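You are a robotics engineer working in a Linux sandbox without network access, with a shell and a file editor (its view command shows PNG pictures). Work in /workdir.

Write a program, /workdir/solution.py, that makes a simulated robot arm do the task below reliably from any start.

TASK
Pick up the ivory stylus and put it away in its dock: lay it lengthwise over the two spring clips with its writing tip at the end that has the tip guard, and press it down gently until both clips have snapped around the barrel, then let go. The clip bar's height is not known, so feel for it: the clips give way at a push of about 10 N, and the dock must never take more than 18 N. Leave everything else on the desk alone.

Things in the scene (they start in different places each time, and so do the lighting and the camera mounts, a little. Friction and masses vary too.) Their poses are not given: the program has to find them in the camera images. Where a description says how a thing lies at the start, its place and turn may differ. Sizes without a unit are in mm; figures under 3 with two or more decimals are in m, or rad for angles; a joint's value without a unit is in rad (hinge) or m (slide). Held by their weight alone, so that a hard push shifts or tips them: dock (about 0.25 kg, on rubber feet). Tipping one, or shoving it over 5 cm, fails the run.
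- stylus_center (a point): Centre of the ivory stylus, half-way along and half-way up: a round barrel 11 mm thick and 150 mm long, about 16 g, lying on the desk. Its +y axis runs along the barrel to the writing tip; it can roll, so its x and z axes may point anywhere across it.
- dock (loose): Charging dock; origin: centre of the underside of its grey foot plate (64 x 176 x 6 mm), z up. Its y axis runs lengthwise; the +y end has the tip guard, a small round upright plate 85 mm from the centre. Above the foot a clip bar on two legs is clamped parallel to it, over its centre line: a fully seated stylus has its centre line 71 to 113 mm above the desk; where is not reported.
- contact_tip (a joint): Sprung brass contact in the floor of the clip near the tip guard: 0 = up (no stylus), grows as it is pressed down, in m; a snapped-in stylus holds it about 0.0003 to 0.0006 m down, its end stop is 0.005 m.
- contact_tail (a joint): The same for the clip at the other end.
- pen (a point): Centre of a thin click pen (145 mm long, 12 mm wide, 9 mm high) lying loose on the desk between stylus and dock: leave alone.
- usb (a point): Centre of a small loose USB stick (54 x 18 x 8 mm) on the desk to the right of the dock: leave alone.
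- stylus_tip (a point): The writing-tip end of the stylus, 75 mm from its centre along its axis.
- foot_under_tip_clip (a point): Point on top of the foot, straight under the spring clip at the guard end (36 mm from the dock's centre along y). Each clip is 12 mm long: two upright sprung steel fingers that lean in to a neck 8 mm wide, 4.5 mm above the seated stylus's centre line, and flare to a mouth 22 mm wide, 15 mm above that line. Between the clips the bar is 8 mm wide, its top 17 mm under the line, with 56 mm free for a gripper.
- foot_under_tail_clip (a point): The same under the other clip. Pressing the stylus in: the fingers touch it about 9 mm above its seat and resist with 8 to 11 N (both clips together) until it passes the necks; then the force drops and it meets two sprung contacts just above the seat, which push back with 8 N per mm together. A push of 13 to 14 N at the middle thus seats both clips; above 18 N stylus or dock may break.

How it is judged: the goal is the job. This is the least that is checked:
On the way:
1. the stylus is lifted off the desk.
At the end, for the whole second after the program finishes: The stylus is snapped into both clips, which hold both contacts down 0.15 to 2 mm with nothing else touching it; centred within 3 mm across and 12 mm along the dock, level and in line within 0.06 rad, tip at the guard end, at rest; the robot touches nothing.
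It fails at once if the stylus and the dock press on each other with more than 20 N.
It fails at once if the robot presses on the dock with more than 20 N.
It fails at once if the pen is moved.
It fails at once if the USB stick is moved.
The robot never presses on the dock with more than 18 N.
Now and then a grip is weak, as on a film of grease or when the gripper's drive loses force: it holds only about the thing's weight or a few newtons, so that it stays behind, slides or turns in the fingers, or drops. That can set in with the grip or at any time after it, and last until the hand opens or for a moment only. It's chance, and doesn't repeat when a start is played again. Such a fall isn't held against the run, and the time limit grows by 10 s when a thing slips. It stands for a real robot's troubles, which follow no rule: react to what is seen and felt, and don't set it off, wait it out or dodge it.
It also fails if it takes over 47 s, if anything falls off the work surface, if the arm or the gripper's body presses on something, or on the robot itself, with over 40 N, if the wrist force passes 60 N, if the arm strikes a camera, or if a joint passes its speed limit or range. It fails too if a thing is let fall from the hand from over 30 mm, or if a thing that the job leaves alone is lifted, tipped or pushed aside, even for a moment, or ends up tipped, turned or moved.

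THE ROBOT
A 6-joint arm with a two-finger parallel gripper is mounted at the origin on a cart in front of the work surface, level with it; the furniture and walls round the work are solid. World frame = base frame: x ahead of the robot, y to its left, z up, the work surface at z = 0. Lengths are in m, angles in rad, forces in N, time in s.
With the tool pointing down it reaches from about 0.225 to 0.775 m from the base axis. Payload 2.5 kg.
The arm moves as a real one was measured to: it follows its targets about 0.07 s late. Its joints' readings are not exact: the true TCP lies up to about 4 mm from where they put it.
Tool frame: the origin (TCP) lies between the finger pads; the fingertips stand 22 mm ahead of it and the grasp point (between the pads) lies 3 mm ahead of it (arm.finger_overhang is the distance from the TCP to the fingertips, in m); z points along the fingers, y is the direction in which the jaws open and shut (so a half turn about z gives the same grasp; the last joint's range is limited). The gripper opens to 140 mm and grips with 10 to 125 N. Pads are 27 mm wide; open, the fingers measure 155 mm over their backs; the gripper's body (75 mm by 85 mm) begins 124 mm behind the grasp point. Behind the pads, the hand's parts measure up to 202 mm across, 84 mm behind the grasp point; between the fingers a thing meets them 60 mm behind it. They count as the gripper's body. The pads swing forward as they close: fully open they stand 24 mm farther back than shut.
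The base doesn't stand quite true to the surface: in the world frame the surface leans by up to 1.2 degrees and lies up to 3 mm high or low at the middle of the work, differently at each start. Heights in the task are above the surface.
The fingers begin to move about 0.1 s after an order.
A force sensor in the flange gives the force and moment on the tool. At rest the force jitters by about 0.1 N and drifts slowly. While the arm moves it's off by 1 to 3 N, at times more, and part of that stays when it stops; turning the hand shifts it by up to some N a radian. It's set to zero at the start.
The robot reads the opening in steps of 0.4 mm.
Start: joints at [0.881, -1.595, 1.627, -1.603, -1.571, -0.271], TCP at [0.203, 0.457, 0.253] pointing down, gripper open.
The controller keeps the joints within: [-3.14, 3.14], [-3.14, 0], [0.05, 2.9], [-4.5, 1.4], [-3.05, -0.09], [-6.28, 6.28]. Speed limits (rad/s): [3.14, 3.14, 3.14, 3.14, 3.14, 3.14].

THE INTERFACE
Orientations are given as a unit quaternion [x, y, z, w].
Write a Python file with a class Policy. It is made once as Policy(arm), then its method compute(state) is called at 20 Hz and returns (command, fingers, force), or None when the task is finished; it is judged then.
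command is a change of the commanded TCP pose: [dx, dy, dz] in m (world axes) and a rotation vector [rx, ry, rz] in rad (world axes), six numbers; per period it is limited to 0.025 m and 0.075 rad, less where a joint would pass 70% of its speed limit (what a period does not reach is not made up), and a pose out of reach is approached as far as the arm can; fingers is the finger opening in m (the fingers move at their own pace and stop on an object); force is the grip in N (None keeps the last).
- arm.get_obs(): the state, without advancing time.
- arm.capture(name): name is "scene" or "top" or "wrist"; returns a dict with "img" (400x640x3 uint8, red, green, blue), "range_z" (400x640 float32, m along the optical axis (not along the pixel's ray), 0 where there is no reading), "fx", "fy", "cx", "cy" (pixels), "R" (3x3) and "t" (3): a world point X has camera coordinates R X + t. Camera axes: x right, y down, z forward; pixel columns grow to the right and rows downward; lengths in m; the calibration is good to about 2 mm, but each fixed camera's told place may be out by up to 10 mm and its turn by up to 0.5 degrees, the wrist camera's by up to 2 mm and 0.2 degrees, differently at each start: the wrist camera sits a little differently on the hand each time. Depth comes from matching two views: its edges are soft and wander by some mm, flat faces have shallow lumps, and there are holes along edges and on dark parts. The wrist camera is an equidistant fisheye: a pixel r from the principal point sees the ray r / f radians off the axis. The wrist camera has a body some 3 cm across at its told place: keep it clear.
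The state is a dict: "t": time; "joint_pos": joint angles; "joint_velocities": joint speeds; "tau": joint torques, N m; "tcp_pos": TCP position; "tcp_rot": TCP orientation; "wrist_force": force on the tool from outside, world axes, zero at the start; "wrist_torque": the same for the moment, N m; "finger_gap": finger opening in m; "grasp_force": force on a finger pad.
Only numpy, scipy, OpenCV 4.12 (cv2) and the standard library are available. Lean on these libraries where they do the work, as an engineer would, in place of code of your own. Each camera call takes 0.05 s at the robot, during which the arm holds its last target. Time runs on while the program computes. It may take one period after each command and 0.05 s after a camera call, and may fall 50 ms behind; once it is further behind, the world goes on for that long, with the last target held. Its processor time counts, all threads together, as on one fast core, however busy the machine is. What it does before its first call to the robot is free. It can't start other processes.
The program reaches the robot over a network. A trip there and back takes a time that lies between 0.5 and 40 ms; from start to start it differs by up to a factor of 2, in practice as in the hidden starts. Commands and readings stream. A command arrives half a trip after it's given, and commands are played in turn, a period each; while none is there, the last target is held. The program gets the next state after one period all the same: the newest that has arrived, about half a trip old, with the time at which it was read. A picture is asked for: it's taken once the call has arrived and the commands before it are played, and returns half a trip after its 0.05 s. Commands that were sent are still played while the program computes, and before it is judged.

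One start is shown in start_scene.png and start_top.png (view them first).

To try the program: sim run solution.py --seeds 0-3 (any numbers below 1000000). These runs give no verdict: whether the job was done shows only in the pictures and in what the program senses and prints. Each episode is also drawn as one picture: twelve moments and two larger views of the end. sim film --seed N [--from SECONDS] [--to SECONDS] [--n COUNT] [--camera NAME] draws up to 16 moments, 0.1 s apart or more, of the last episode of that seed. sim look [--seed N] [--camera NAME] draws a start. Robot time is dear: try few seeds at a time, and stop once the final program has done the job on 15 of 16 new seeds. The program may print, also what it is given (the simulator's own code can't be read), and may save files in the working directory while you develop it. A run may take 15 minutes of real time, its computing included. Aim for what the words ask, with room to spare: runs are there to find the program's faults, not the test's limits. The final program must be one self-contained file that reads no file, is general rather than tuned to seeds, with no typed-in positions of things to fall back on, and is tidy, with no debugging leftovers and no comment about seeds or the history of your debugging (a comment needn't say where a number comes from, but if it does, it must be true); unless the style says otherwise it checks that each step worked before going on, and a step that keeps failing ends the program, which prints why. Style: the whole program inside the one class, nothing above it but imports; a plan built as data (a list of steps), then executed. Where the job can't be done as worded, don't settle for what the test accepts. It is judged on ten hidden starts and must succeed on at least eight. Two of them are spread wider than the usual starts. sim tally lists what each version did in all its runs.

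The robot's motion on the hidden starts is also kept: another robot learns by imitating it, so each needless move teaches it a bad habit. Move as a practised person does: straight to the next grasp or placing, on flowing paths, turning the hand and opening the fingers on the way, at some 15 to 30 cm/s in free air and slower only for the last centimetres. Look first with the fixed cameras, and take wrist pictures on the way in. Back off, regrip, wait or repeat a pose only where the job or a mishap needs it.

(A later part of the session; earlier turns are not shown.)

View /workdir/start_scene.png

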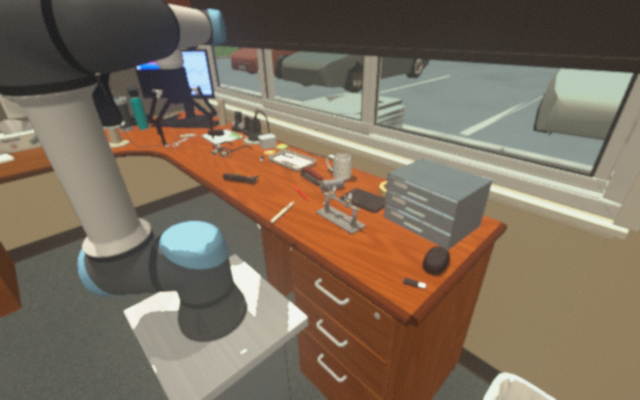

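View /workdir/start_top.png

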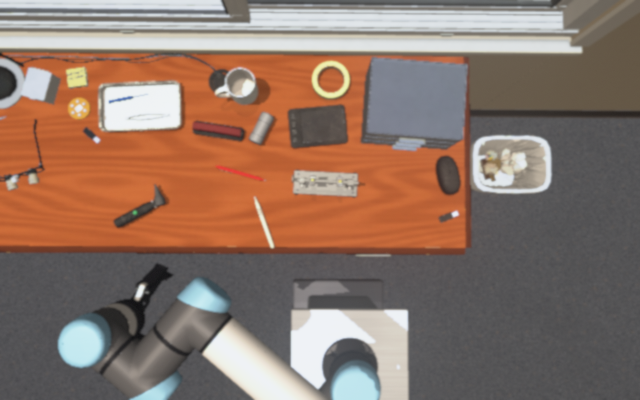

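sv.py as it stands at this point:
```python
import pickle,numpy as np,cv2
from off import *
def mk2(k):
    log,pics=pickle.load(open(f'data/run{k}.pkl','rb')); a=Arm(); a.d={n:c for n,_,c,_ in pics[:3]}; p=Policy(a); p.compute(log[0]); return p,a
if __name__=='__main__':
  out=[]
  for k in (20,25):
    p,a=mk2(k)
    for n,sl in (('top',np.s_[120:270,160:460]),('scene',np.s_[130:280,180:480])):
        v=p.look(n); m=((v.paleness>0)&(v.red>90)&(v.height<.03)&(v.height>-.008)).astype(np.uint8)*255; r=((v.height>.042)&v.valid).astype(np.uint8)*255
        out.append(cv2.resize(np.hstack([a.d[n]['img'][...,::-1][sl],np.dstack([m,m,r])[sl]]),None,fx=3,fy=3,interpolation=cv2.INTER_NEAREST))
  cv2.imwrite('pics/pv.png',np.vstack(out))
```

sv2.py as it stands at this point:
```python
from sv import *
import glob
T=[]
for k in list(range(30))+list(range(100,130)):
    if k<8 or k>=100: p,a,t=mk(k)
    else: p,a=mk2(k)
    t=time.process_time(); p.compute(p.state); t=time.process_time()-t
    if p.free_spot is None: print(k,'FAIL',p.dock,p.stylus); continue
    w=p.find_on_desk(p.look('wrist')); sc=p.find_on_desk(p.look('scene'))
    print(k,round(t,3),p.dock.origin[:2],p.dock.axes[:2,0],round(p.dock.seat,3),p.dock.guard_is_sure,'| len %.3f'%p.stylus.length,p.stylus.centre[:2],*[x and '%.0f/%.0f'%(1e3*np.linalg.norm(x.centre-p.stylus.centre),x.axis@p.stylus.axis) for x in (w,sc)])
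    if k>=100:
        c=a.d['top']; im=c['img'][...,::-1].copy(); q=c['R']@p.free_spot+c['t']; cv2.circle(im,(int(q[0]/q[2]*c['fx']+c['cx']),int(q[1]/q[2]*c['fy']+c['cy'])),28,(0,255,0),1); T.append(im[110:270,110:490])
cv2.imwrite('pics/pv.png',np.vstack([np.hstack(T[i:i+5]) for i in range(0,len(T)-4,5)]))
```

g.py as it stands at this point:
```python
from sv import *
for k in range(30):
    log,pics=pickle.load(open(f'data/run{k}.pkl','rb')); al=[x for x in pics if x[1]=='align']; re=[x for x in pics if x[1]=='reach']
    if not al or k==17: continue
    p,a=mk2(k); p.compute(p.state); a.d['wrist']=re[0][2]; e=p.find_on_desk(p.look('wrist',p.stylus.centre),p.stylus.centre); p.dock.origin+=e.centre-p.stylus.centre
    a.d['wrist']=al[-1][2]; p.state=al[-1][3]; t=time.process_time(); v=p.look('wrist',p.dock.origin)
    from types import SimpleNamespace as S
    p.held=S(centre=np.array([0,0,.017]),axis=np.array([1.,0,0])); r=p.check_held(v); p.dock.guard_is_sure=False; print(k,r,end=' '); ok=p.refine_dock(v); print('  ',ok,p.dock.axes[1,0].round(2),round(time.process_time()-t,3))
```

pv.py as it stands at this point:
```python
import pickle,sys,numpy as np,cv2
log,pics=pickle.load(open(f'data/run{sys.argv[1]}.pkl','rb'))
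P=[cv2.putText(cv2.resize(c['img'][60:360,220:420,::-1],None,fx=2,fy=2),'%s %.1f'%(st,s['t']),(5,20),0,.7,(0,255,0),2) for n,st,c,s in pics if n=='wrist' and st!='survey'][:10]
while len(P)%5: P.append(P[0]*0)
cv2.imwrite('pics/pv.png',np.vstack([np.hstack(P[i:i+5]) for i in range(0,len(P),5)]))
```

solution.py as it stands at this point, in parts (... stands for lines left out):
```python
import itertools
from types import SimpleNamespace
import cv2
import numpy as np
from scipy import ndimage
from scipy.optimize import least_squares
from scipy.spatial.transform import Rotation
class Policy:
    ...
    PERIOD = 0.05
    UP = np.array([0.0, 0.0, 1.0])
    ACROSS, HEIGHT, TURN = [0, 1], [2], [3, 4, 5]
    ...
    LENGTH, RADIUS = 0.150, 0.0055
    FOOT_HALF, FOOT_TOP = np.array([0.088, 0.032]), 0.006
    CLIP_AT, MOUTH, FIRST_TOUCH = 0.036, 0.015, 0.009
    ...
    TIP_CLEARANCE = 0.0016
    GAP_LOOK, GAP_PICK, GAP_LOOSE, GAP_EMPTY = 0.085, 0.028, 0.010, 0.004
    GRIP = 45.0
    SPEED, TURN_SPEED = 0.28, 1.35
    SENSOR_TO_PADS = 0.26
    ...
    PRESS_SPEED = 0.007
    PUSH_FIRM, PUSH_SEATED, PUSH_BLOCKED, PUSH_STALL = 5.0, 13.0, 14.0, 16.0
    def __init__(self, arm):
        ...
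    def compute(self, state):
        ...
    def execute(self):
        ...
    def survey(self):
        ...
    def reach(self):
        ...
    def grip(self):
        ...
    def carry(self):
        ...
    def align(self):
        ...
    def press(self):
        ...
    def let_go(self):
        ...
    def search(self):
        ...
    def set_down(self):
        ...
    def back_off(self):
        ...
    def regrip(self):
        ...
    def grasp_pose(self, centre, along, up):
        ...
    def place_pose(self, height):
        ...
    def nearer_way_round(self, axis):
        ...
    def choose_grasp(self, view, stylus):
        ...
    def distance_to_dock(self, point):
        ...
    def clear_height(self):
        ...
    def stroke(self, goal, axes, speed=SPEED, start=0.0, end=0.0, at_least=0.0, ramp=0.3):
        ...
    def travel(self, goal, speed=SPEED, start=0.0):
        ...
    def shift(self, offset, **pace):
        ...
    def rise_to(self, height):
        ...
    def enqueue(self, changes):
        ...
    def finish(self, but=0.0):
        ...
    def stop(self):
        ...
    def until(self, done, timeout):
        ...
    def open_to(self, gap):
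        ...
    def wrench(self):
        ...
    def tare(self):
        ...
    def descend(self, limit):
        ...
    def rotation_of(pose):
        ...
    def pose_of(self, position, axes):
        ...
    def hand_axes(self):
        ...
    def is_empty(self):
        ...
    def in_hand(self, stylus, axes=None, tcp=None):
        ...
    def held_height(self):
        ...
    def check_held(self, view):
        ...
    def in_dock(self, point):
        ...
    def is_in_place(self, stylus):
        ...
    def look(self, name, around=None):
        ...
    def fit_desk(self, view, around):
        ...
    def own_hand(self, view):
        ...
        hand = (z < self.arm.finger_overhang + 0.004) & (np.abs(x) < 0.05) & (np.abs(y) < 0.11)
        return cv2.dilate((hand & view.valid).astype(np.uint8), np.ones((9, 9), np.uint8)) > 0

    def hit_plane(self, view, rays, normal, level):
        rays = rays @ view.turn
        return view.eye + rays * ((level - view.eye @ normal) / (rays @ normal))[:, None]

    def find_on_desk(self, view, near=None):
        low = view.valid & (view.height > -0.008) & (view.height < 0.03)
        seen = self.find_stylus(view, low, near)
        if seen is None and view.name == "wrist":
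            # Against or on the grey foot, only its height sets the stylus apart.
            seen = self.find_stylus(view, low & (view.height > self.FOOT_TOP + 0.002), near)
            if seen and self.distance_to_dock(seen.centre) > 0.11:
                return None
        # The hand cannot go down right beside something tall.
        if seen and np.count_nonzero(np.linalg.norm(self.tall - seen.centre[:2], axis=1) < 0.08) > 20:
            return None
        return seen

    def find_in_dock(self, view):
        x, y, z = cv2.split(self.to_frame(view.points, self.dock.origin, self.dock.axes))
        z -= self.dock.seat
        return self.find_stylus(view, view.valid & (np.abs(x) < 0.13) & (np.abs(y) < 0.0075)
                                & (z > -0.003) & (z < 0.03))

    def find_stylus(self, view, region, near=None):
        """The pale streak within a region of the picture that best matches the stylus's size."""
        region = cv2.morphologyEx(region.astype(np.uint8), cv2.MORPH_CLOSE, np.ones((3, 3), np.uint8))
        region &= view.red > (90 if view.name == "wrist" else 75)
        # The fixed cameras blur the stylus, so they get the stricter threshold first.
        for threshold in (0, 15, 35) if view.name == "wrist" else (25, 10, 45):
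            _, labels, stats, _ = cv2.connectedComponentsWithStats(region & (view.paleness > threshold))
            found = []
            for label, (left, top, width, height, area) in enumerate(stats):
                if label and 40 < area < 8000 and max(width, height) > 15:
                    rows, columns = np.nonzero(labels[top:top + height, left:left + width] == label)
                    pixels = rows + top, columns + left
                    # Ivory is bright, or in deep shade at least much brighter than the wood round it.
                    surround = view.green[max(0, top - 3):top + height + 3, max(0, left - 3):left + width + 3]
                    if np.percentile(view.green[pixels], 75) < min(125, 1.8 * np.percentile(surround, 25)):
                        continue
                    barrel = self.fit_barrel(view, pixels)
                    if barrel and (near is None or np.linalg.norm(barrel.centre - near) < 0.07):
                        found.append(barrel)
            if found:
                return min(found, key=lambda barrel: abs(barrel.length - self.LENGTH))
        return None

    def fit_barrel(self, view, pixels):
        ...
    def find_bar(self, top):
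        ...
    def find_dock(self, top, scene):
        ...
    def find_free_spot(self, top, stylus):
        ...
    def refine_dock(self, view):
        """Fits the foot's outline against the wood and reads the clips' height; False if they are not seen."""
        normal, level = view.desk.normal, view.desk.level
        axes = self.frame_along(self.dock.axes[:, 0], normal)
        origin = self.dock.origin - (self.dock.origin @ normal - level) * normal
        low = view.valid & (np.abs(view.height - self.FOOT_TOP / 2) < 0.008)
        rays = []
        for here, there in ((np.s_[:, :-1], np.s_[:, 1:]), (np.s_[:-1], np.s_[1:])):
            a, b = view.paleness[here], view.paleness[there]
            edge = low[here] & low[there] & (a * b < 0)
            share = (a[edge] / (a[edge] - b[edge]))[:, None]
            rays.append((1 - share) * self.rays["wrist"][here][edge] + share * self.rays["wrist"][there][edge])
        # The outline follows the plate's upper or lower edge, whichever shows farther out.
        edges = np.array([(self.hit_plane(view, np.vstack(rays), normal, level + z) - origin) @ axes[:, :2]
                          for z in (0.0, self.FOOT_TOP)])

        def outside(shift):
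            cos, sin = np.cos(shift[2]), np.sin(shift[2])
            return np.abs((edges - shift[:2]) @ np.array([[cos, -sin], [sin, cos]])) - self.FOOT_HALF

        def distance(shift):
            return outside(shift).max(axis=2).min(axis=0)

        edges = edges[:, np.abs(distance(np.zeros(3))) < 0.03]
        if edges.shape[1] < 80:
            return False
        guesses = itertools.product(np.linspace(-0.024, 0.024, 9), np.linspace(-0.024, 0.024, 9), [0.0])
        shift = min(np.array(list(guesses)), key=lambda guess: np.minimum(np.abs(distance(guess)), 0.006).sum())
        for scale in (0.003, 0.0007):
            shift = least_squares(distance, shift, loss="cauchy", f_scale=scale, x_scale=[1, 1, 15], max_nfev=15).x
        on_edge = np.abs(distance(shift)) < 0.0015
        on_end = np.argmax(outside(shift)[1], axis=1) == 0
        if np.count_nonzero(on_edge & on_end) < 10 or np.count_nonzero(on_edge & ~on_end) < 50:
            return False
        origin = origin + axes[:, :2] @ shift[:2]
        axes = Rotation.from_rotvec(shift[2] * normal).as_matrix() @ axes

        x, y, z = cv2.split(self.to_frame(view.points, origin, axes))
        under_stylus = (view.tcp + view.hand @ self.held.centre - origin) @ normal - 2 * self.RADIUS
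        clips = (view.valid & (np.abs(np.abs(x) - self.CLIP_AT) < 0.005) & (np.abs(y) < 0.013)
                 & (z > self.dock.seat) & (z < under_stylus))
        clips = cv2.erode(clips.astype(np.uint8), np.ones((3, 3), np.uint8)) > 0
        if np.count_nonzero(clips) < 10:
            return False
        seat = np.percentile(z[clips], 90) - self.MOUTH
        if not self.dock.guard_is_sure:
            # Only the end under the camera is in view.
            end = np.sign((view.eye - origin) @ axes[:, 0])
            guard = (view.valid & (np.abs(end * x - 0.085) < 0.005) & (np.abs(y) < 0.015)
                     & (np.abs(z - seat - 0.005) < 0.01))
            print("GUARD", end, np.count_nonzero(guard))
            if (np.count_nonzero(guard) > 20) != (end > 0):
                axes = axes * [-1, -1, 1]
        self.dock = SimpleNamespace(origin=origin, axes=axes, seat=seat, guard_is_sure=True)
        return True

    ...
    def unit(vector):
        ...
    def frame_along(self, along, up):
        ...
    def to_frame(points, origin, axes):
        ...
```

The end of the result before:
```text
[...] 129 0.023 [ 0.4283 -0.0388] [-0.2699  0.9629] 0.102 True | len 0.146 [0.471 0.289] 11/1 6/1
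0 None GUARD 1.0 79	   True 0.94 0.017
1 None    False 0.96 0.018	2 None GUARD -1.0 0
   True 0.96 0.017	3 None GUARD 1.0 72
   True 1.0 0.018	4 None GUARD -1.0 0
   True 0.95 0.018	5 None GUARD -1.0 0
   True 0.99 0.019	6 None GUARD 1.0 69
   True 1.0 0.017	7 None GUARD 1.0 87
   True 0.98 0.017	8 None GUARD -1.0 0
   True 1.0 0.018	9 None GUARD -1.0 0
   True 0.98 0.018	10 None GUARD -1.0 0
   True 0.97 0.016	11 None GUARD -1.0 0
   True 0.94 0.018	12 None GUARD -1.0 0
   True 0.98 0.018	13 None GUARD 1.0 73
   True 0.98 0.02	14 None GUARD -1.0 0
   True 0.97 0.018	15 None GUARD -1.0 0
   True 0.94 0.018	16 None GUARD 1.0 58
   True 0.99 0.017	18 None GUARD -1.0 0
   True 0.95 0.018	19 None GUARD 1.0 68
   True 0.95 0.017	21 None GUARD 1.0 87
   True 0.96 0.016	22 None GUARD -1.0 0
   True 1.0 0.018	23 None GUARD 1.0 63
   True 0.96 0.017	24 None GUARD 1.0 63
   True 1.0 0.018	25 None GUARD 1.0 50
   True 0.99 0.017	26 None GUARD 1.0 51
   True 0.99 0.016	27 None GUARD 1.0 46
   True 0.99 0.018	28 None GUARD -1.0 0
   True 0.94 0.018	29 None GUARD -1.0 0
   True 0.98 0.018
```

```bash
cd /workdir; sed -i '/print("GUARD"/d' solution.py; cat > g2.py <<'E'
from sv import *
import sys
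from types import SimpleNamespace as S
def trace(fn,names,*a):
    def tr(f,e,arg):
        if f.f_code.co_name!=fn.__name__: return None
        if e=='return': print('  line',f.f_lineno,{n:f.f_locals.get(n) for n in names})
        return tr
    sys.settrace(tr); r=fn(*a); sys.settrace(None); return r
log,pics=pickle.load(open(f'data/run1.pkl','rb')); al=[x for x in pics if x[1]=='align']; re=[x for x in pics if x[1]=='reach']
p,a=mk2(1); p.compute(p.state); a.d['wrist']=re[0][2]; e=p.find_on_desk(p.look('wrist',p.stylus.centre),p.stylus.centre); p.dock.origin+=e.centre-p.stylus.centre
a.d['wrist']=al[-1][2]; v=p.look('wrist',p.dock.origin); p.held=S(centre=np.array([0,0,.017]),axis=np.array([1.,0,0])); p.check_held(v)
print(p.dock); trace(p.refine_dock,['shift','origin','under_stylus'],v)
out=[a.d['wrist']['img'][50:350,220:420,::-1]]
for k in (9,28,115):
    p,a=mk2(k) if k<100 else mk(k)[:2]; p.compute(p.state); v=p.look('top'); print(k,p.stylus.centre)
    fb=p.fit_barrel; p.fit_barrel=lambda v,px: trace(fb,['length','width','centre'],v,px); p.find_on_desk(v)
    m=((v.paleness>25)&(v.red>75)).astype(np.uint8)*255
    out.append(cv2.resize(np.vstack([a.d['top']['img'][130:230,100:250,::-1],np.dstack([m]*3)[130:230,100:250]]),(225,300)))
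cv2.imwrite('pics/pv.png',cv2.resize(np.hstack(out),None,fx=2,fy=2))
E
python3 g2.py; grep -n "return False" solution.py
```

View /workdir/pics/pv.png

```text
namespace(origin=array([ 0.4774,  0.0168, -0.0037]), axes=array([[-0.2898, -0.9569,  0.0169],
       [ 0.957 , -0.29  , -0.0053],
       [ 0.01  ,  0.0146,  0.9998]]), seat=np.float32(0.083881855), guard_is_sure=np.True_)
  line 734 {'shift': array([0.0093, 0.0026, 0.0089]), 'origin': array([ 0.4774,  0.0168, -0.0015]), 'under_stylus': None}
9 [ 0.4693  0.4205 -0.0004]
  line 619 {'length': None, 'width': None, 'centre': None}
  line 619 {'length': None, 'width': None, 'centre': None}
  line 617 {'length': None, 'width': None, 'centre': None}
  line 617 {'length': None, 'width': None, 'centre': None}
  line 617 {'length': None, 'width': None, 'centre': None}
  line 649 {'length': np.float64(0.1502775647221004), 'width': np.float64(0.011702896036734646), 'centre': array([ 0.6025, -0.174 ,  0.0076])}
  line 647 {'length': np.float64(0.17695722432537106), 'width': np.float64(0.018090433224614743), 'centre': array([0.5299, 0.0307, 0.0067])}
  line 647 {'length': np.float64(0.18329996257260395), 'width': np.float64(0.0327906287603237), 'centre': array([0.488 , 0.0199, 0.0073])}
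  line 649 {'length': np.float64(0.1470744967330228), 'width': np.float64(0.012803487913542999), 'centre': array([0.483 , 0.4333, 0.004 ])}
  line 617 {'length': None, 'width': None, 'centre': None}
28 [0.4724 0.385  0.0058]
  line 619 {'length': None, 'width': None, 'centre': None}
  line 619 {'length': None, 'width': None, 'centre': None}
  line 617 {'length': None, 'width': None, 'centre': None}
  line 617 {'length': None, 'width': None, 'centre': None}
  line 617 {'length': None, 'width': None, 'centre': None}
  line 617 {'length': None, 'width': None, 'centre': None}
  line 617 {'length': None, 'width': None, 'centre': None}
  line 617 {'length': None, 'width': None, 'centre': None}
  line 647 {'length': np.float64(0.09000229009128796), 'width': np.float64(0.03662057145008323), 'centre': array([0.641 , 0.2491, 0.0109])}
  line 649 {'length': np.float64(0.1504378008080788), 'width': np.float64(0.011090676236773081), 'centre': array([ 0.5981, -0.1009,  0.0087])}
  line 647 {'length': np.float64(0.13057214586893878), 'width': np.float64(0.019815157167950573), 'centre': array([ 0.5521, -0.0594,  0.0083])}
  line 647 {'length': np.float64(0.18242139562297066), 'width': np.float64(0.051712873967300496), 'centre': array([ 0.5065, -0.0671,  0.0076])}
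  line 649 {'length': np.float64(0.14541988987596796), 'width': np.float64(0.013549285983579245), 'centre': array([0.47  , 0.4055, 0.0093])}
  line 617 {'length': None, 'width': None, 'centre': None}
115 [ 0.5345  0.4258 -0.0028]
  line 617 {'length': None, 'width': None, 'centre': None}
  line 619 {'length': None, 'width': None, 'centre': None}
  line 617 {'length': None, 'width': None, 'centre': None}
  line 617 {'length': None, 'width': None, 'centre': None}
  line 617 {'length': None, 'width': None, 'centre': None}
  line 617 {'length': None, 'width': None, 'centre': None}
  line 617 {'length': None, 'width': None, 'centre': None}
  line 647 {'length': np.float64(0.08969147617770235), 'width': np.float64(0.030502568264329292), 'centre': array([0.6349, 0.2308, 0.0011])}
  line 649 {'length': np.float64(0.1503835937484022), 'width': np.float64(0.01005787470533371), 'centre': array([ 0.5925, -0.1173,  0.005 ])}
  line 649 {'length': np.float64(0.14784742289557368), 'width': np.float64(0.01323405451191033), 'centre': array([ 0.5327,  0.43  , -0.0006])}
  line 647 {'length': np.float64(0.18144007559620748), 'width': np.float64(0.07361260853430197), 'centre': array([0.4194, 0.0795, 0.0037])}
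  line 617 {'length': None, 'width': None, 'centre': None}
  line 617 {'length': None, 'width': None, 'centre': None}
726:            return False
734:            return False
744:            return False
```

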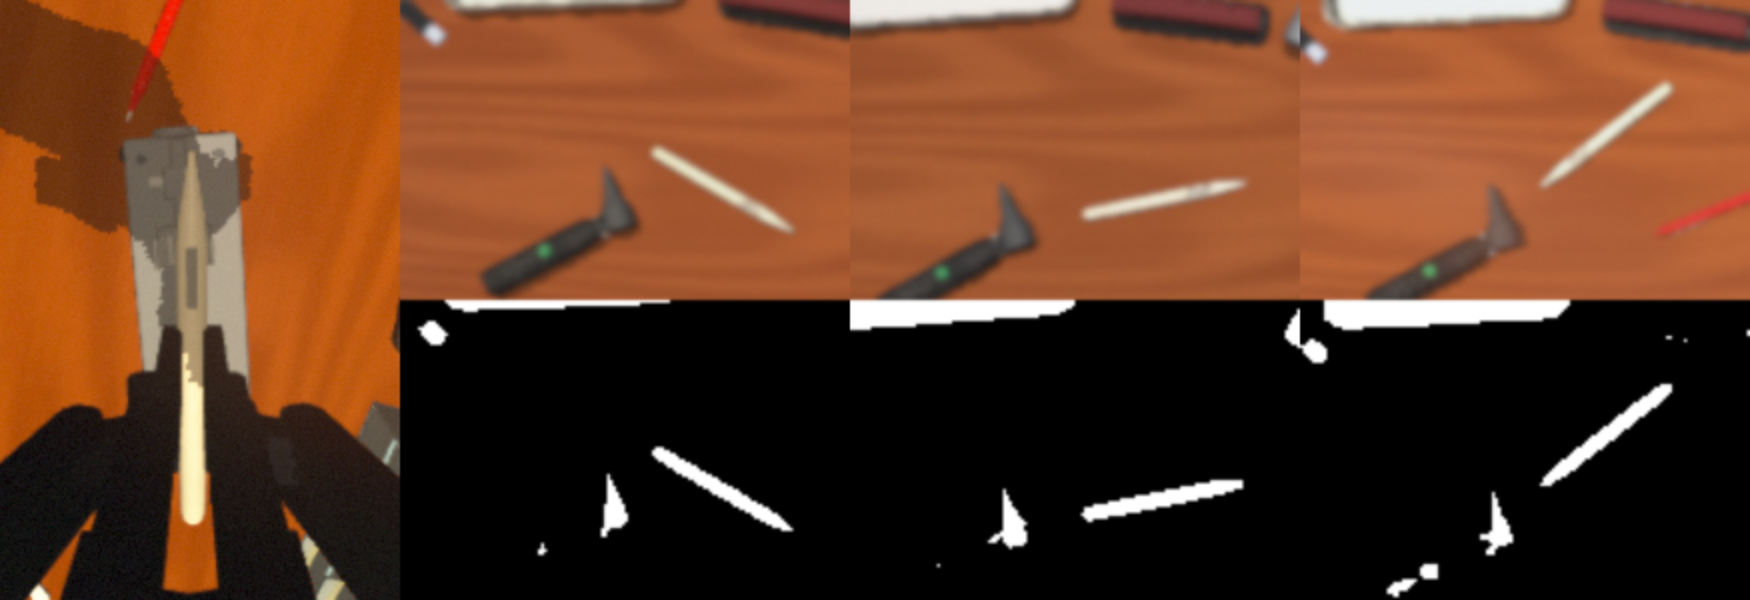

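```bash
cd /workdir; wc solution.py; grep -c "def " solution.py; grep -o "def [a-z_]*" solution.py | sort | uniq -d; cat >> g2.py <<'E'
p,a=mk2(1); p.compute(p.state); a.d['wrist']=re[0][2]; e=p.find_on_desk(p.look('wrist',p.stylus.centre),p.stylus.centre); p.dock.origin+=e.centre-p.stylus.centre
a.d['wrist']=al[-1][2]; v=p.look('wrist',p.dock.origin); p.held=S(centre=np.array([0,0,.017]),axis=np.array([1.,0,0]))
L={}
def tr(f,e,arg):
    if f.f_code.co_name!='refine_dock': return None
    if e=='return': L.update(f.f_locals)
    return tr
sys.settrace(tr); p.refine_dock(v); sys.settrace(None)
E=L['edges'][1]; print(len(E)); print((E[E[:,0]>.07]*1e3).round(1).tolist())
for x in np.arange(-.012,.02,.003): print(round(x,3),[round(np.minimum(abs(L['distance'](np.array([x,y,0]))),.006).sum(),3) for y in (0,.003,.006)])
E
python3 g2.py | tail -14
```

```text
  768  4507 40750 solution.py
58
  line 617 {'length': None, 'width': None, 'centre': None}
315
[[99.7, 30.8], [99.5, 28.9], [98.6, 31.5], [98.4, 28.9], [97.5, 32.0], [97.3, 29.4], [96.4, 32.0], [96.2, 30.3], [95.2, 31.9], [95.2, 31.7], [85.2, -15.4], [84.6, -27.2], [83.4, -28.1], [82.3, -28.5], [84.8, 29.5], [81.1, -29.0], [84.0, 33.8], [80.0, -29.4], [83.0, 34.9], [78.8, -30.0], [77.7, -30.1], [80.8, 35.5], [76.5, -30.2], [79.7, 35.9], [75.4, -30.0], [78.6, 36.2], [74.3, -29.7], [77.5, 36.6], [73.2, -29.5], [76.3, 36.4], [72.1, -29.1], [75.2, 36.9], [71.0, -28.8], [74.0, 36.3], [72.8, 35.7], [71.7, 35.2], [70.5, 34.8], [100.0, 30.4], [99.9, 29.3], [98.5, 31.6], [97.1, 29.4], [95.9, 30.7], [95.2, 31.8], [85.2, -15.7], [85.2, -16.8], [85.2, -17.9], [85.3, -19.0], [85.5, -20.1], [85.5, -21.3], [85.4, -22.4], [85.2, -23.5], [85.2, -24.6], [85.2, -25.7], [84.9, -26.8], [85.3, -9.0], [85.2, -10.1], [85.2, -11.2], [85.1, -12.3], [85.1, -13.4], [85.3, -14.5], [83.9, -27.9], [84.9, 29.1], [84.9, 28.0], [84.9, 26.9], [84.8, 25.8], [84.7, 24.6], [84.7, 23.5], [85.0, 22.4], [84.9, 21.3], [85.0, 20.1], [81.4, -28.9], [84.1, 33.7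], [84.5, 32.5], [84.7, 31.4], [84.6, 30.3], [79.0, -29.9], [78.0, 36.4], [73.4, -29.5], [76.7, 36.5], [76.0, 36.5], [74.7, 36.6], [72.6, 35.6]]
-0.012 [np.float64(1.027), np.float64(0.486), np.float64(1.199)]
-0.009 [np.float64(1.002), np.float64(0.452), np.float64(1.176)]
-0.006 [np.float64(0.896), np.float64(0.336), np.float64(1.072)]
-0.003 [np.float64(0.813), np.float64(0.241), np.float64(0.983)]
-0.0 [np.float64(0.898), np.float64(0.326), np.float64(1.068)]
0.003 [np.float64(0.965), np.float64(0.395), np.float64(1.136)]
0.006 [np.float64(0.938), np.float64(0.367), np.float64(1.107)]
0.009 [np.float64(0.9), np.float64(0.335), np.float64(1.075)]
0.012 [np.float64(0.893), np.float64(0.344), np.float64(1.09)]
0.015 [np.float64(0.902), np.float64(0.37), np.float64(1.13)]
0.018 [np.float64(0.902), np.float64(0.38), np.float64(1.146)]
```

```bash
cd /workdir; python3 - <<'E'
s=open('solution.py').read()
def rep(a,b,n=1):
    global s
    assert s.count(a)==n,(a,s.count(a)); s=s.replace(a,b)
def between(a,b,new):
    global s
    i=s.index(a); j=s.index(b,i); s=s[:i]+new+s[j:]
between("        guesses = itertools","        on_edge =",'''        shift = np.zeros(3)
        for direction in np.eye(3)[[1, 0]]:
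            guesses = shift + np.outer(np.linspace(-0.027, 0.027, 37), direction)
            shift = min(guesses, key=lambda guess: np.minimum(np.abs(distance(guess)), 0.004).sum())
        for scale in (0.002, 0.0007):
            shift = least_squares(distance, shift, loss="cauchy", f_scale=scale, x_scale=[1, 1, 15], max_nfev=15).x
''')
between("    def find_on_desk(","    def find_in_dock(",'''    def find_on_desk(self, view, near=None):
        def plausible(centre):
            # Edges of tall things, and from afar the dock's foot, can look like the stylus.
            return ((near is None or np.linalg.norm(centre - near) < 0.07)
                    and np.count_nonzero(np.linalg.norm(self.tall - centre[:2], axis=1) < 0.08) < 20
                    and (view.name == "wrist" or self.distance_to_dock(centre) > 0.04))

        low = view.valid & (view.height > -0.008) & (view.height < 0.03)
        seen = self.find_stylus(view, low, plausible)
        if seen is None and view.name == "wrist":
            # Against or on the grey foot, only its height sets the stylus apart.
            seen = self.find_stylus(view, low & (view.height > self.FOOT_TOP + 0.002),
                                    lambda centre: plausible(centre) and self.distance_to_dock(centre) < 0.11)
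        return seen

''')
rep('''    def find_stylus(self, view, region, near=None):
        """The pale streak within a region of the picture that best matches the stylus's size."""''','''    def find_stylus(self, view, region, plausible=lambda centre: True):
        """The brightest pale streak of the stylus's size within a region of the picture."""''')
rep('''                    if np.percentile(view.green[pixels], 75) < min(125, 1.8 * np.percentile(surround, 25)):
                        continue
                    barrel = self.fit_barrel(view, pixels)
                    if barrel and (near is None or np.linalg.norm(barrel.centre - near) < 0.07):
                        found.append(barrel)
            if found:
                return min(found, key=lambda barrel: abs(barrel.length - self.LENGTH))
''','''                    brightness = np.percentile(view.green[pixels], 75)
                    if brightness > min(125, 1.8 * np.percentile(surround, 25)):
                        barrel = self.fit_barrel(view, pixels)
                        if barrel and plausible(barrel.centre):
                            found.append((brightness, barrel))
            if found:
                return max(found, key=lambda entry: entry[0])[1]
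''')
open('solution.py','w').write(s)
E
OPENBLAS_NUM_THREADS=1 python3 sv2.py | awk '/FAIL|False| 0\/1 |None|\/-1 /'; OPENBLAS_NUM_THREADS=1 python3 g.py | paste - - - -; cat solution.py
```

```text
20 0.024 [ 0.4617 -0.1041] [-0.0263  0.9995] 0.089 True | len 0.149 [0.3792 0.2169] None 7/1
108 0.02 [ 0.4907 -0.1187] [0.1249 0.9921] 0.082 True | len 0.144 [0.4789 0.0814] None 10/-1
111 0.022 [0.433  0.0213] [-0.1016  0.9948] 0.103 True | len 0.145 [0.3902 0.2521] None 15/1
120 0.021 [0.4333 0.0099] [-0.1229  0.9923] 0.094 True | len 0.147 [0.4033 0.2412] None 7/1
122 0.024 [ 0.5135 -0.1077] [0.1845 0.9828] 0.105 True | len 0.147 [0.3796 0.2479] None 13/1
0 None    True 0.94 0.02	1 None    True 0.95 0.016	2 None    True 0.96 0.018	3 None    True 1.0 0.017
4 None    True 0.95 0.017	5 None    True 0.99 0.016	6 None    True 1.0 0.016	7 None    True 0.98 0.017
8 None    True 1.0 0.017	9 None    True 0.98 0.017	10 None    True 0.97 0.017	11 None    True 0.94 0.017
12 None    True 0.98 0.016	13 None    True 0.98 0.02	14 None    True 0.97 0.017	15 None    True 0.94 0.016
16 None    True 0.99 0.016	18 None    True 0.95 0.016	19 None    True 0.95 0.017	21 None    True 0.96 0.015
22 None    True 1.0 0.016	23 None    True 0.96 0.016	24 None    True 1.0 0.015	25 None    True 0.99 0.015
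26 None    True 0.99 0.015	27 None    True 0.99 0.016	28 None    True 0.94 0.016	29 None    True 0.98 0.016
import itertools
from types import SimpleNamespace

import cv2
import numpy as np
from scipy import ndimage
from scipy.optimize import least_squares
from scipy.spatial.transform import Rotation


class Policy:
    """Picks up the ivory stylus and snaps it into the clips of its dock.

    The plan is a list of steps. Each step is a generator that yields once per control period and
    returns None if it worked, or else the name of a fault; the plan says where to go on from there.
    A hand pose is [x, y, z, heading, tilt about x, tilt about y]. Strokes are added to a queue of
    pose changes, so that they overlap into one flowing path. Units are m, rad, N and s.
    """

    PERIOD = 0.05
    UP = np.array([0.0, 0.0, 1.0])
    ACROSS, HEIGHT, TURN = [0, 1], [2], [3, 4, 5]

    # Stylus and dock. Heights in the dock are counted from the seated stylus's centre line.
    LENGTH, RADIUS = 0.150, 0.0055
    FOOT_HALF, FOOT_TOP = np.array([0.088, 0.032]), 0.006
    CLIP_AT, MOUTH, FIRST_TOUCH = 0.036, 0.015, 0.009

    # Hand.
    TIP_CLEARANCE = 0.0016
    GAP_LOOK, GAP_PICK, GAP_LOOSE, GAP_EMPTY = 0.085, 0.028, 0.010, 0.004
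    GRIP = 45.0
    SPEED, TURN_SPEED = 0.28, 1.35
    SENSOR_TO_PADS = 0.26

    # Pressing.
    PRESS_SPEED = 0.007
    PUSH_FIRM, PUSH_SEATED, PUSH_BLOCKED, PUSH_STALL = 5.0, 13.0, 14.0, 16.0

    def __init__(self, arm):
        cv2.setNumThreads(1)
        self.arm = arm
        self.plan = [
            dict(name="survey", do=self.survey, then="reach", tries=3,
                 faults={"dock not seen": "survey", "stylus not seen": "survey"}),
            dict(name="reach", do=self.reach, then="grip", tries=5,
                 faults={"stylus not seen": "search", "no room for the hand": "search"}),
            dict(name="grip", do=self.grip, then="carry", tries=5,
                 faults={"hand empty": "search", "grip too wide": "search"}),
            dict(name="carry", do=self.carry, then="align", tries=5,
                 faults={"hand empty": "search", "stylus askew in the hand": "set down"}),
            dict(name="align", do=self.align, then="press", tries=6,
                 faults={"hand empty": "search", "stylus askew in the hand": "set down",
                         "dock not seen": "back off", "guard at the other end": "carry"}),
            dict(name="press", do=self.press, then="let go", tries=5,
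                 faults={"hand empty": "search", "blocked": "back off", "stylus slides": "regrip"}),
            dict(name="let go", do=self.let_go, then=None, tries=5,
                 faults={"not snapped in": "regrip", "stylus not in the dock": "search"}),
            # These steps are reached only after a fault.
            dict(name="search", do=self.search, then="reach", tries=5,
                 faults={"stylus on the clips": "regrip", "stylus not seen": "search"}),
            dict(name="set down", do=self.set_down, then="search", tries=3,
                 faults={"hand empty": "search"}),
            dict(name="back off", do=self.back_off, then="align", tries=3, faults={}),
            dict(name="regrip", do=self.regrip, then="press", tries=4,
                 faults={"stylus not in the dock": "search", "hand empty": "search",
                         "grip too wide": "regrip", "stylus out of place": "carry"}),
        ]
        self.job = self.execute()
        self.state = self.pose = None
        self.queue = np.zeros((0, 6))
        self.gap = self.GAP_LOOK
        self.rays = {}
        self.desk = self.dock = self.stylus = self.held = self.free_spot = None
        self.survey_error = self.tall = self.mount = self.zero = None
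        self.jaw_offset = 0.0

    # ---------------------------------------------------------------- running the plan

    def compute(self, state):
        self.state = state
        if self.pose is None:
            self.pose = self.pose_of(state["tcp_pos"], self.hand_axes())
        try:
            next(self.job)
        except StopIteration:
            return None
        change = self.queue[:1].sum(axis=0)
        turn = self.rotation_of(self.pose + change) * self.rotation_of(self.pose).inv()
        self.pose, self.queue = self.pose + change, self.queue[1:]
        return np.r_[change[:3], turn.as_rotvec()], self.gap, self.GRIP

    def execute(self):
        steps = {step["name"]: step for step in self.plan}
        tried = dict.fromkeys(steps, 0)
        name, fault = self.plan[0]["name"], None
        while name:
            step = steps[name]
            if tried[name] == step["tries"]:
                print(f"Giving up: '{name}' was tried {tried[name]} times; last fault: {fault}.")
                yield from self.stop()
                return
            tried[name] += 1
            outcome = yield from step["do"]()
            if outcome:
                fault = outcome
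                print(f"{self.state['t']:.1f} s, {name}: {fault}")
            name = step["faults"][outcome] if outcome else step["then"]
        print(f"{self.state['t']:.1f} s: the stylus is seated in its dock.")

    # ---------------------------------------------------------------- steps

    def survey(self):
        """Finds desk, dock and stylus with the fixed cameras."""
        top, scene = self.look("top"), self.look("scene")
        wrist = self.look("wrist")  # Taken at rest, this also tells where the camera sits on the hand.
        yield
        self.desk = top.desk
        self.tall = top.points[top.valid & (top.height > 0.14) & (top.height < 0.21)][:, :2]
        self.dock = self.find_dock(top, scene)
        if self.dock is None:
            return "dock not seen"
        from_top = self.find_on_desk(top)
        self.stylus = from_top or self.find_on_desk(wrist) or self.find_on_desk(scene)
        if self.stylus is None:
            return "stylus not seen"
        self.survey_error = None if from_top else np.zeros(3)
        self.free_spot = self.find_free_spot(top, self.stylus)

    def reach(self):
        """Brings the fingers round the stylus, correcting the aim from a wrist picture on the way."""
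        self.gap = self.GAP_LOOK
        rough = self.stylus
        goal = self.grasp_pose(rough.centre, self.nearer_way_round(rough.axis), self.desk.normal)
        beside_dock = self.distance_to_dock(rough.centre) < 0.09
        goal[2] = self.clear_height() if beside_dock else goal[2] + 0.035
        over = self.travel(goal)
        self.stroke(goal, self.HEIGHT, speed=0.15, end=over + 0.45)
        yield from self.finish(but=0.0 if beside_dock else 0.6)

        view = self.look("wrist", around=rough.centre)
        seen = self.find_on_desk(view, near=rough.centre)
        if seen is None:
            return "stylus not seen"
        if self.survey_error is None:
            # The top camera misplaces everything else much as it misplaces the stylus.
            self.survey_error = rough.centre - seen.centre
            self.dock.origin = self.dock.origin - self.survey_error
            self.free_spot = self.free_spot - self.survey_error
        self.desk, self.stylus = view.desk, seen
        yield
        goal, gap = self.choose_grasp(view, seen)
        if goal is None:
            return "no room for the hand"
        self.gap = gap
        over = self.travel(goal, speed=0.08)
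        if beside_dock:
            yield from self.finish()
        over = self.stroke(goal + [0, 0, 0.015, 0, 0, 0], self.HEIGHT, speed=0.1, end=over + 0.15)
        self.stroke(goal, self.HEIGHT, speed=0.05, end=over + 0.35)
        yield from self.descend(4.0)

    def grip(self):
        self.gap = 0.0
        yield from self.until(lambda: self.state["finger_gap"] < 2 * self.RADIUS + 0.001, 0.7)
        yield from self.until(lambda: self.state["grasp_force"] > 0.7 * self.GRIP or self.is_empty(), 0.2)
        if self.is_empty():
            return "hand empty"
        if self.state["finger_gap"] > 2 * self.RADIUS + 0.001:
            return "grip too wide"
        self.held = self.in_hand(self.stylus)

    def carry(self):
        """Lifts the stylus and takes it to the air above the clips, feeling the grip all the way."""
        goal = self.place_pose(self.MOUTH + 0.04)
        risen = self.stroke(goal, self.HEIGHT, speed=0.22)
        # Nothing swings sideways until the stylus is clear of what lies round it, and it reaches
        # the dock only at full height.
        run_up = max(0.0, self.distance_to_dock(self.pose[:3]) - 0.1) / self.SPEED
        over = self.travel(goal, start=max(0.3, risen - 0.3 - run_up))
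        self.stroke(self.place_pose(self.MOUTH + 0.022), self.HEIGHT, speed=0.06, end=over + 0.3)
        in_doubt, checked = abs(self.held.centre[0]) > 0.012, False
        while len(self.queue) * self.PERIOD > 0.4:
            yield
            if self.is_empty():
                return "hand empty"
            in_doubt |= self.state["grasp_force"] < 0.6 * self.GRIP
            nearing = self.distance_to_dock(self.pose[:3]) < 0.16 and self.pose[2] > goal[2] - 0.03
            if in_doubt and nearing and not checked:
                checked = True
                fault = self.check_held(self.look("wrist"))
                if fault:
                    return fault

    def align(self):
        """Measures dock and stylus in one wrist picture and lines the stylus up over the clips."""
        view = self.look("wrist", around=self.dock.origin)
        fault = self.check_held(view)
        if fault:
            return fault
        yield
        if not self.refine_dock(view):
            return "dock not seen"
        goal = self.place_pose(self.MOUTH + 0.001)
        if abs(goal[3] - self.pose[3]) > np.pi / 2:
            return "guard at the other end"
        over = self.travel(goal, speed=0.06)
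        self.stroke(goal, self.HEIGHT, speed=0.06, end=over + 0.2)
        yield from self.finish(but=0.15)
        self.enqueue(np.tile([0, 0, -self.PRESS_SPEED * self.PERIOD, 0, 0, 0], (10, 1)))
        yield from self.finish(but=0.3)
        yield from self.tare()

    def press(self):
        """Feels for the clips and pushes, the slower the harder they resist, until the stylus is seated."""
        along, side, up = self.dock.axes.T
        # The clips must have pushed back firmly by this height, or the stylus is sliding in the fingers.
        start = self.held_height()
        floor = self.FIRST_TOUCH / 2 if start > self.FIRST_TOUCH - 0.001 else min(start, 0.0) - 0.003
        for _ in range(round(8 / self.PERIOD)):
            if self.is_empty():
                return "hand empty"
            load = self.wrench() - self.zero
            push, height = load[:3] @ up, self.held_height()
            past_necks = height < self.FIRST_TOUCH / 2
            if past_necks and push > self.PUSH_SEATED:
                return None
            if push > self.PUSH_BLOCKED:
                break
            if push > self.PUSH_FIRM:
                floor = -0.007  # Any lower and the fingertips would near the bar.
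            if height < floor:
                return "stylus slides"
            # Giving way sideways lets the clips centre the stylus. The moment shows that force best.
            sideways = load[3:] @ along / self.SENSOR_TO_PADS
            give = 0.0006 * np.clip(sideways - np.clip(sideways, -0.3, 0.3), -3, 3)
            speed = self.PRESS_SPEED * np.clip(1 - push / self.PUSH_STALL, 0, 1)
            self.enqueue(np.r_[(give * side - speed * up) * self.PERIOD, 0, 0, 0][None])
            yield
        return "blocked"

    def let_go(self):
        """Opens the fingers, withdraws, and checks that the stylus has stayed down in the clips."""
        self.shift(0.001 * self.dock.axes[:, 2], ramp=0.1)
        yield from self.open_to(self.GAP_PICK)
        self.shift(0.05 * self.dock.axes[:, 2], speed=0.15)
        yield from self.finish()
        self.stylus = self.find_in_dock(self.look("wrist"))
        if self.stylus is None:
            return "stylus not in the dock"
        if not self.is_in_place(self.stylus) or self.in_dock(self.stylus.centre)[2] > self.FIRST_TOUCH / 2:
            return "not snapped in"

    def search(self):
        """Finds the stylus after it was lost or set down."""
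        yield from self.stop()
        yield from self.open_to(self.GAP_PICK)
        self.rise_to(self.free_spot[2] + 0.05)
        yield from self.finish()
        view = self.look("wrist")
        if self.find_in_dock(view):
            return "stylus on the clips"
        self.stylus = self.find_on_desk(view)
        right_below = self.stylus and np.linalg.norm((self.stylus.centre - self.pose[:3])[:2]) < 0.06
        if right_below and self.distance_to_dock(self.pose[:3]) > 0.15:
            return None
        self.rise_to(self.clear_height())
        yield from self.finish()
        for name in ("wrist", "top", "scene"):
            self.stylus = self.stylus or self.find_on_desk(self.look(name))
        if self.stylus is None:
            # The hand itself may hide it: move aside for the next look.
            ways = [place - self.pose[:3] for place in (self.free_spot, self.dock.origin)]
            way = max(ways, key=np.linalg.norm)
            self.gap = self.GAP_LOOK
            self.shift(np.r_[0.1 * self.unit(way[:2]), 0.02])
            yield from self.finish()
            return "stylus not seen"

    def set_down(self):
        """Lays the stylus on a free spot; in a loose grip it turns level as it meets the desk."""
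        yield from self.stop()
        offset, _, depth = self.held.centre
        hang = abs(self.held.axis[2]) * (self.LENGTH / 2 + abs(offset))
        yield from self.until(self.is_empty, 0.3)
        if self.is_empty():
            return "hand empty"
        self.rise_to(self.clear_height() + hang)
        yield from self.finish(but=0.2)
        along = np.array([np.cos(self.pose[3]), np.sin(self.pose[3]), 0.0])
< truncated lines 303-536 >
...y"]) / shot["fy"]
            angle = np.maximum(np.hypot(x, y), 1e-6)
            stretch = np.tan(angle) / angle if name == "wrist" else 1.0
            self.rays[name] = np.dstack([x * stretch, y * stretch, np.ones_like(x)]).astype(np.float32)
        eye = -shot["R"].T @ shot["t"]
        points = cv2.transform(self.rays[name] * shot["range_z"][..., None], np.c_[shot["R"].T, eye])
        image = shot["img"]
        view = SimpleNamespace(
            name=name, eye=eye, turn=shot["R"], points=points, valid=shot["range_z"] > 0,
            red=image[..., 0], green=image[..., 1],
            # Positive on ivory and grey, negative on the red-brown wood, in light and in shade.
            paleness=image[..., 2].astype(np.float32) - 0.47 * image[..., 0].astype(np.float32))
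        if name == "wrist":
            if self.mount is None:
                self.mount = (self.hand_axes().T @ shot["R"].T, (eye - self.state["tcp_pos"]) @ self.hand_axes())
            view.hand = shot["R"].T @ self.mount[0].T
            view.tcp = eye - view.hand @ self.mount[1]
        view.desk = self.fit_desk(view, around)
        view.height = cv2.transform(points, np.r_[view.desk.normal, -view.desk.level][None])
        return view

    def fit_desk(self, view, around):
        """The desk's plane as this view has it, from the bare wood in reach or round a given point."""
        points = view.points[::4, ::4][(view.valid & (view.paleness < 0))[::4, ::4]].astype(float)
        centre, radius = (np.zeros(3), 0.8) if around is None else (around, 0.18)
        points = points[(np.abs(points[:, 2]) < 0.035) & (np.hypot(*(points - centre)[:, :2].T) < radius)]
        if len(points) < 100:
            return self.desk
        terms = np.c_[points[:, :2], np.ones(len(points))]
        fit = np.array([0, 0, np.median(points[:, 2])])
        for _ in range(4):
            error = np.abs(terms @ fit - points[:, 2])
            good = error <= 3 * np.median(error)
            fit = np.linalg.lstsq(terms[good], points[good, 2], rcond=None)[0]
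        normal = self.unit(np.r_[-fit[:2], 1])
        return SimpleNamespace(normal=normal, level=fit[2] * normal[2])

    def own_hand(self, view):
        """The pixels that show the gripper, and the soft depth edges round it."""
        x, y, z = cv2.split(self.to_frame(view.points, view.tcp, view.hand))
        hand = (z < self.arm.finger_overhang + 0.004) & (np.abs(x) < 0.05) & (np.abs(y) < 0.11)
        return cv2.dilate((hand & view.valid).astype(np.uint8), np.ones((9, 9), np.uint8)) > 0

    def hit_plane(self, view, rays, normal, level):
        rays = rays @ view.turn
        return view.eye + rays * ((level - view.eye @ normal) / (rays @ normal))[:, None]

    def find_on_desk(self, view, near=None):
        def plausible(centre):
            # Edges of tall things, and from afar the dock's foot, can look like the stylus.
            return ((near is None or np.linalg.norm(centre - near) < 0.07)
                    and np.count_nonzero(np.linalg.norm(self.tall - centre[:2], axis=1) < 0.08) < 20
                    and (view.name == "wrist" or self.distance_to_dock(centre) > 0.04))

        low = view.valid & (view.height > -0.008) & (view.height < 0.03)
        seen = self.find_stylus(view, low, plausible)
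        if seen is None and view.name == "wrist":
            # Against or on the grey foot, only its height sets the stylus apart.
            seen = self.find_stylus(view, low & (view.height > self.FOOT_TOP + 0.002),
                                    lambda centre: plausible(centre) and self.distance_to_dock(centre) < 0.11)
        return seen

    def find_in_dock(self, view):
        x, y, z = cv2.split(self.to_frame(view.points, self.dock.origin, self.dock.axes))
        z -= self.dock.seat
        return self.find_stylus(view, view.valid & (np.abs(x) < 0.13) & (np.abs(y) < 0.0075)
                                & (z > -0.003) & (z < 0.03))

    def find_stylus(self, view, region, plausible=lambda centre: True):
        """The brightest pale streak of the stylus's size within a region of the picture."""
        region = cv2.morphologyEx(region.astype(np.uint8), cv2.MORPH_CLOSE, np.ones((3, 3), np.uint8))
        region &= view.red > (90 if view.name == "wrist" else 75)
        # The fixed cameras blur the stylus, so they get the stricter threshold first.
        for threshold in (0, 15, 35) if view.name == "wrist" else (25, 10, 45):
            _, labels, stats, _ = cv2.connectedComponentsWithStats(region & (view.paleness > threshold))
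            found = []
            for label, (left, top, width, height, area) in enumerate(stats):
                if label and 40 < area < 8000 and max(width, height) > 15:
                    rows, columns = np.nonzero(labels[top:top + height, left:left + width] == label)
                    pixels = rows + top, columns + left
                    # Ivory is bright, or in deep shade at least much brighter than the wood round it.
                    surround = view.green[max(0, top - 3):top + height + 3, max(0, left - 3):left + width + 3]
                    brightness = np.percentile(view.green[pixels], 75)
                    if brightness > min(125, 1.8 * np.percentile(surround, 25)):
                        barrel = self.fit_barrel(view, pixels)
                        if barrel and plausible(barrel.centre):
                            found.append((brightness, barrel))
            if found:
                return max(found, key=lambda entry: entry[0])[1]
        return None

    def fit_barrel(self, view, pixels):
        """Centre and tipward axis of a streak of pixels, or None if it is not shaped like the stylus."""
        points = view.points[pixels][view.valid[pixels]]
        if len(points) < 30 or not 0.1 < np.linalg.norm(np.ptp(points, axis=0)) < 0.22:
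            return None
        if not 0.225 < np.hypot(*points[:, :2].mean(axis=0)) < 0.775:
            return None
        points = points[::1 + len(points) // 400]
        for _ in range(2):
            axis, centre = cv2.fitLine(points, cv2.DIST_HUBER, 0.002, 0, 0).reshape(2, 3).astype(float)
            # The second fit leaves out the ends, since the taper would tilt it.
            along = points @ axis
            points = points[np.abs(along - (along.max() + along.min()) / 2) < 0.33 * np.ptp(along)]
            if len(points) < 10:
                return None
        sight = view.eye - centre
        facing = self.unit(sight - (sight @ axis) * axis)
        centre -= 0.8 * self.RADIUS * facing
        normal, level = view.desk.normal, view.desk.level + self.RADIUS
        if view.name != "wrist" or (abs(centre @ normal - level) < 0.003 and abs(axis @ normal) < 0.03):
            centre -= (centre @ normal - level) * normal
            axis = self.unit(axis - (axis @ normal) * normal)
        else:
            normal, level = facing, facing @ centre

        # Colour gives a sharper outline than depth does.
        side = np.cross(normal, axis)
        outline = self.hit_plane(view, self.rays[view.name][pixels], normal, level) - centre
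        along, across = outline @ axis, outline @ side
        slope, offset = np.polyfit(along, across, 1)
        across -= slope * along + offset
        length, middle = np.ptp(along), (along.max() + along.min()) / 2
        width = np.sqrt(12) * np.std(across) * abs(normal @ facing)
        if not (0.13 < length < 0.168 and 0.005 < width < 0.018):
            return None
        ahead, behind = (np.std(across[(sign * (along - middle) > length / 2 - 0.016)]) for sign in (1, -1))
        return SimpleNamespace(centre=centre + middle * axis + (slope * middle + offset) * side,
                               axis=self.unit(axis + slope * side) * (1 if ahead < behind else -1),
                               length=length, tip_is_clear=min(ahead, behind) < 0.8 * max(ahead, behind))

    def find_bar(self, top):
        """Middle (on the desk) and direction of a long, narrow thing that stands as high as the dock."""
        for threshold in (0.032, 0.042, 0.052):
            raised = top.valid & (top.height > threshold) & (top.height < 0.3)
            joined = cv2.morphologyEx(raised.astype(np.uint8), cv2.MORPH_CLOSE, np.ones((3, 3), np.uint8))
            labels, _ = ndimage.label(joined, np.ones((3, 3)))
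            for label, box in enumerate(ndimage.find_objects(labels), 1):
                part = (labels[box] == label) & raised[box]
                points, heights = top.points[box][part], top.height[box][part]
                if len(points) < 80 or not 0.062 < heights.max() < 0.15:
                    continue
                plan_view = points[:, :2].copy()
                middle, size, _ = cv2.minAreaRect(plan_view)
                if 0.145 < max(size) < 0.205 and min(size) < 0.055 and 0.2 < np.hypot(*middle) < 0.8:
                    along = np.r_[cv2.fitLine(plan_view, cv2.DIST_L2, 0, 0, 0)[:2, 0], 0]
                    return np.r_[middle, np.mean(points[:, 2] - heights)], along
        return None, None

    def find_dock(self, top, scene):
        """The dock, roughly. Of its two ends, only the one with the guard is as high as the clips."""
        origin, along = self.find_bar(top)
        if origin is None:
            return None
        rise, clip_tops = 0.0, []
        # From straight above the thin guard hardly shows, so the scene camera counts for more.
        for view, weight in ((top, 0.25), (scene, 1.0)):
            x, y, _ = cv2.split(self.to_frame(view.points, origin, self.frame_along(along, top.desk.normal)))
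            bar = (view.valid & (np.abs(x) < 0.115) & (np.abs(y) < 0.035)
                   & (view.height > 0.042) & (view.height < 0.15))
            if np.count_nonzero(bar) > 50:
                x, z = x[bar] - np.mean(np.percentile(x[bar], [2, 98])), view.height[bar]
                clip_tops.append(np.percentile(z, 99) + 0.008)  # Thin parts read low from afar.
                rise += weight * (z[x > 0.07].max(initial=z.mean()) - z[x < -0.07].max(initial=z.mean()))
        return SimpleNamespace(origin=origin, axes=self.frame_along(along if rise > 0 else -along, top.desk.normal),
                               seat=np.mean(clip_tops) - self.MOUTH, guard_is_sure=abs(rise) > 0.01)

    def find_free_spot(self, top, stylus):
        """A patch of bare wood, as near to the stylus as may be, with room to lay it down any way round."""
        along, across, _ = cv2.split(self.to_frame(top.points, stylus.centre, self.frame_along(stylus.axis, self.UP)))
        wood = (top.paleness < 10) & (top.green > 0.42 * top.red) & (np.abs(top.height) < 0.01)
        bare = wood | ((np.abs(along) < 0.085) & (np.abs(across) < 0.013)) | ~top.valid
        bare = cv2.medianBlur(bare.astype(np.uint8), 3)
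        pixel = (top.eye[2] - stylus.centre[2]) * (self.rays["top"][0, 1, 0] - self.rays["top"][0, 0, 0])
        room = cv2.distanceTransform(bare, cv2.DIST_L2, 5) * pixel
        score = np.minimum(room, 0.1) - 0.1 * np.hypot(along, across)
        best = np.unravel_index(np.argmax(np.where(wood & top.valid, score, -np.inf)), score.shape)
        return top.points[best] + (self.RADIUS - top.height[best]) * top.desk.normal

    def refine_dock(self, view):
        """Fits the foot's outline against the wood and reads the clips' height; False if they are not seen."""
        normal, level = view.desk.normal, view.desk.level
        axes = self.frame_along(self.dock.axes[:, 0], normal)
        origin = self.dock.origin - (self.dock.origin @ normal - level) * normal
        low = view.valid & (np.abs(view.height - self.FOOT_TOP / 2) < 0.008)
        rays = []
        for here, there in ((np.s_[:, :-1], np.s_[:, 1:]), (np.s_[:-1], np.s_[1:])):
            a, b = view.paleness[here], view.paleness[there]
            edge = low[here] & low[there] & (a * b < 0)
            share = (a[edge] / (a[edge] - b[edge]))[:, None]
            rays.append((1 - share) * self.rays["wrist"][here][edge] + share * self.rays["wrist"][there][edge])
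        # The outline follows the plate's upper or lower edge, whichever shows farther out.
        edges = np.array([(self.hit_plane(view, np.vstack(rays), normal, level + z) - origin) @ axes[:, :2]
                          for z in (0.0, self.FOOT_TOP)])

        def outside(shift):
            cos, sin = np.cos(shift[2]), np.sin(shift[2])
            return np.abs((edges - shift[:2]) @ np.array([[cos, -sin], [sin, cos]])) - self.FOOT_HALF

        def distance(shift):
            return outside(shift).max(axis=2).min(axis=0)

        edges = edges[:, np.abs(distance(np.zeros(3))) < 0.03]
        if edges.shape[1] < 80:
            return False
        shift = np.zeros(3)
        for direction in np.eye(3)[[1, 0]]:
            guesses = shift + np.outer(np.linspace(-0.027, 0.027, 37), direction)
            shift = min(guesses, key=lambda guess: np.minimum(np.abs(distance(guess)), 0.004).sum())
        for scale in (0.002, 0.0007):
            shift = least_squares(distance, shift, loss="cauchy", f_scale=scale, x_scale=[1, 1, 15], max_nfev=15).x
        on_edge = np.abs(distance(shift)) < 0.0015
        on_end = np.argmax(outside(shift)[1], axis=1) == 0
        if np.count_nonzero(on_edge & on_end) < 10 or np.count_nonzero(on_edge & ~on_end) < 50:
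            return False
        origin = origin + axes[:, :2] @ shift[:2]
        axes = Rotation.from_rotvec(shift[2] * normal).as_matrix() @ axes

        x, y, z = cv2.split(self.to_frame(view.points, origin, axes))
        under_stylus = (view.tcp + view.hand @ self.held.centre - origin) @ normal - 2 * self.RADIUS
        clips = (view.valid & (np.abs(np.abs(x) - self.CLIP_AT) < 0.005) & (np.abs(y) < 0.013)
                 & (z > self.dock.seat) & (z < under_stylus))
        clips = cv2.erode(clips.astype(np.uint8), np.ones((3, 3), np.uint8)) > 0
        if np.count_nonzero(clips) < 10:
            return False
        seat = np.percentile(z[clips], 90) - self.MOUTH
        if not self.dock.guard_is_sure:
            # Only the end under the camera is in view.
            end = np.sign((view.eye - origin) @ axes[:, 0])
            guard = (view.valid & (np.abs(end * x - 0.085) < 0.005) & (np.abs(y) < 0.015)
                     & (np.abs(z - seat - 0.005) < 0.01))
            if (np.count_nonzero(guard) > 20) != (end > 0):
                axes = axes * [-1, -1, 1]
        self.dock = SimpleNamespace(origin=origin, axes=axes, seat=seat, guard_is_sure=True)
        return True

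    # ---------------------------------------------------------------- geometry

    @staticmethod
    def unit(vector):
        return vector / np.linalg.norm(vector)

    def frame_along(self, along, up):
        side = self.unit(np.cross(up, along))
        return np.c_[np.cross(side, up), side, up]

    @staticmethod
    def to_frame(points, origin, axes):
        return cv2.transform(points, np.c_[axes.T, -axes.T @ origin])
```

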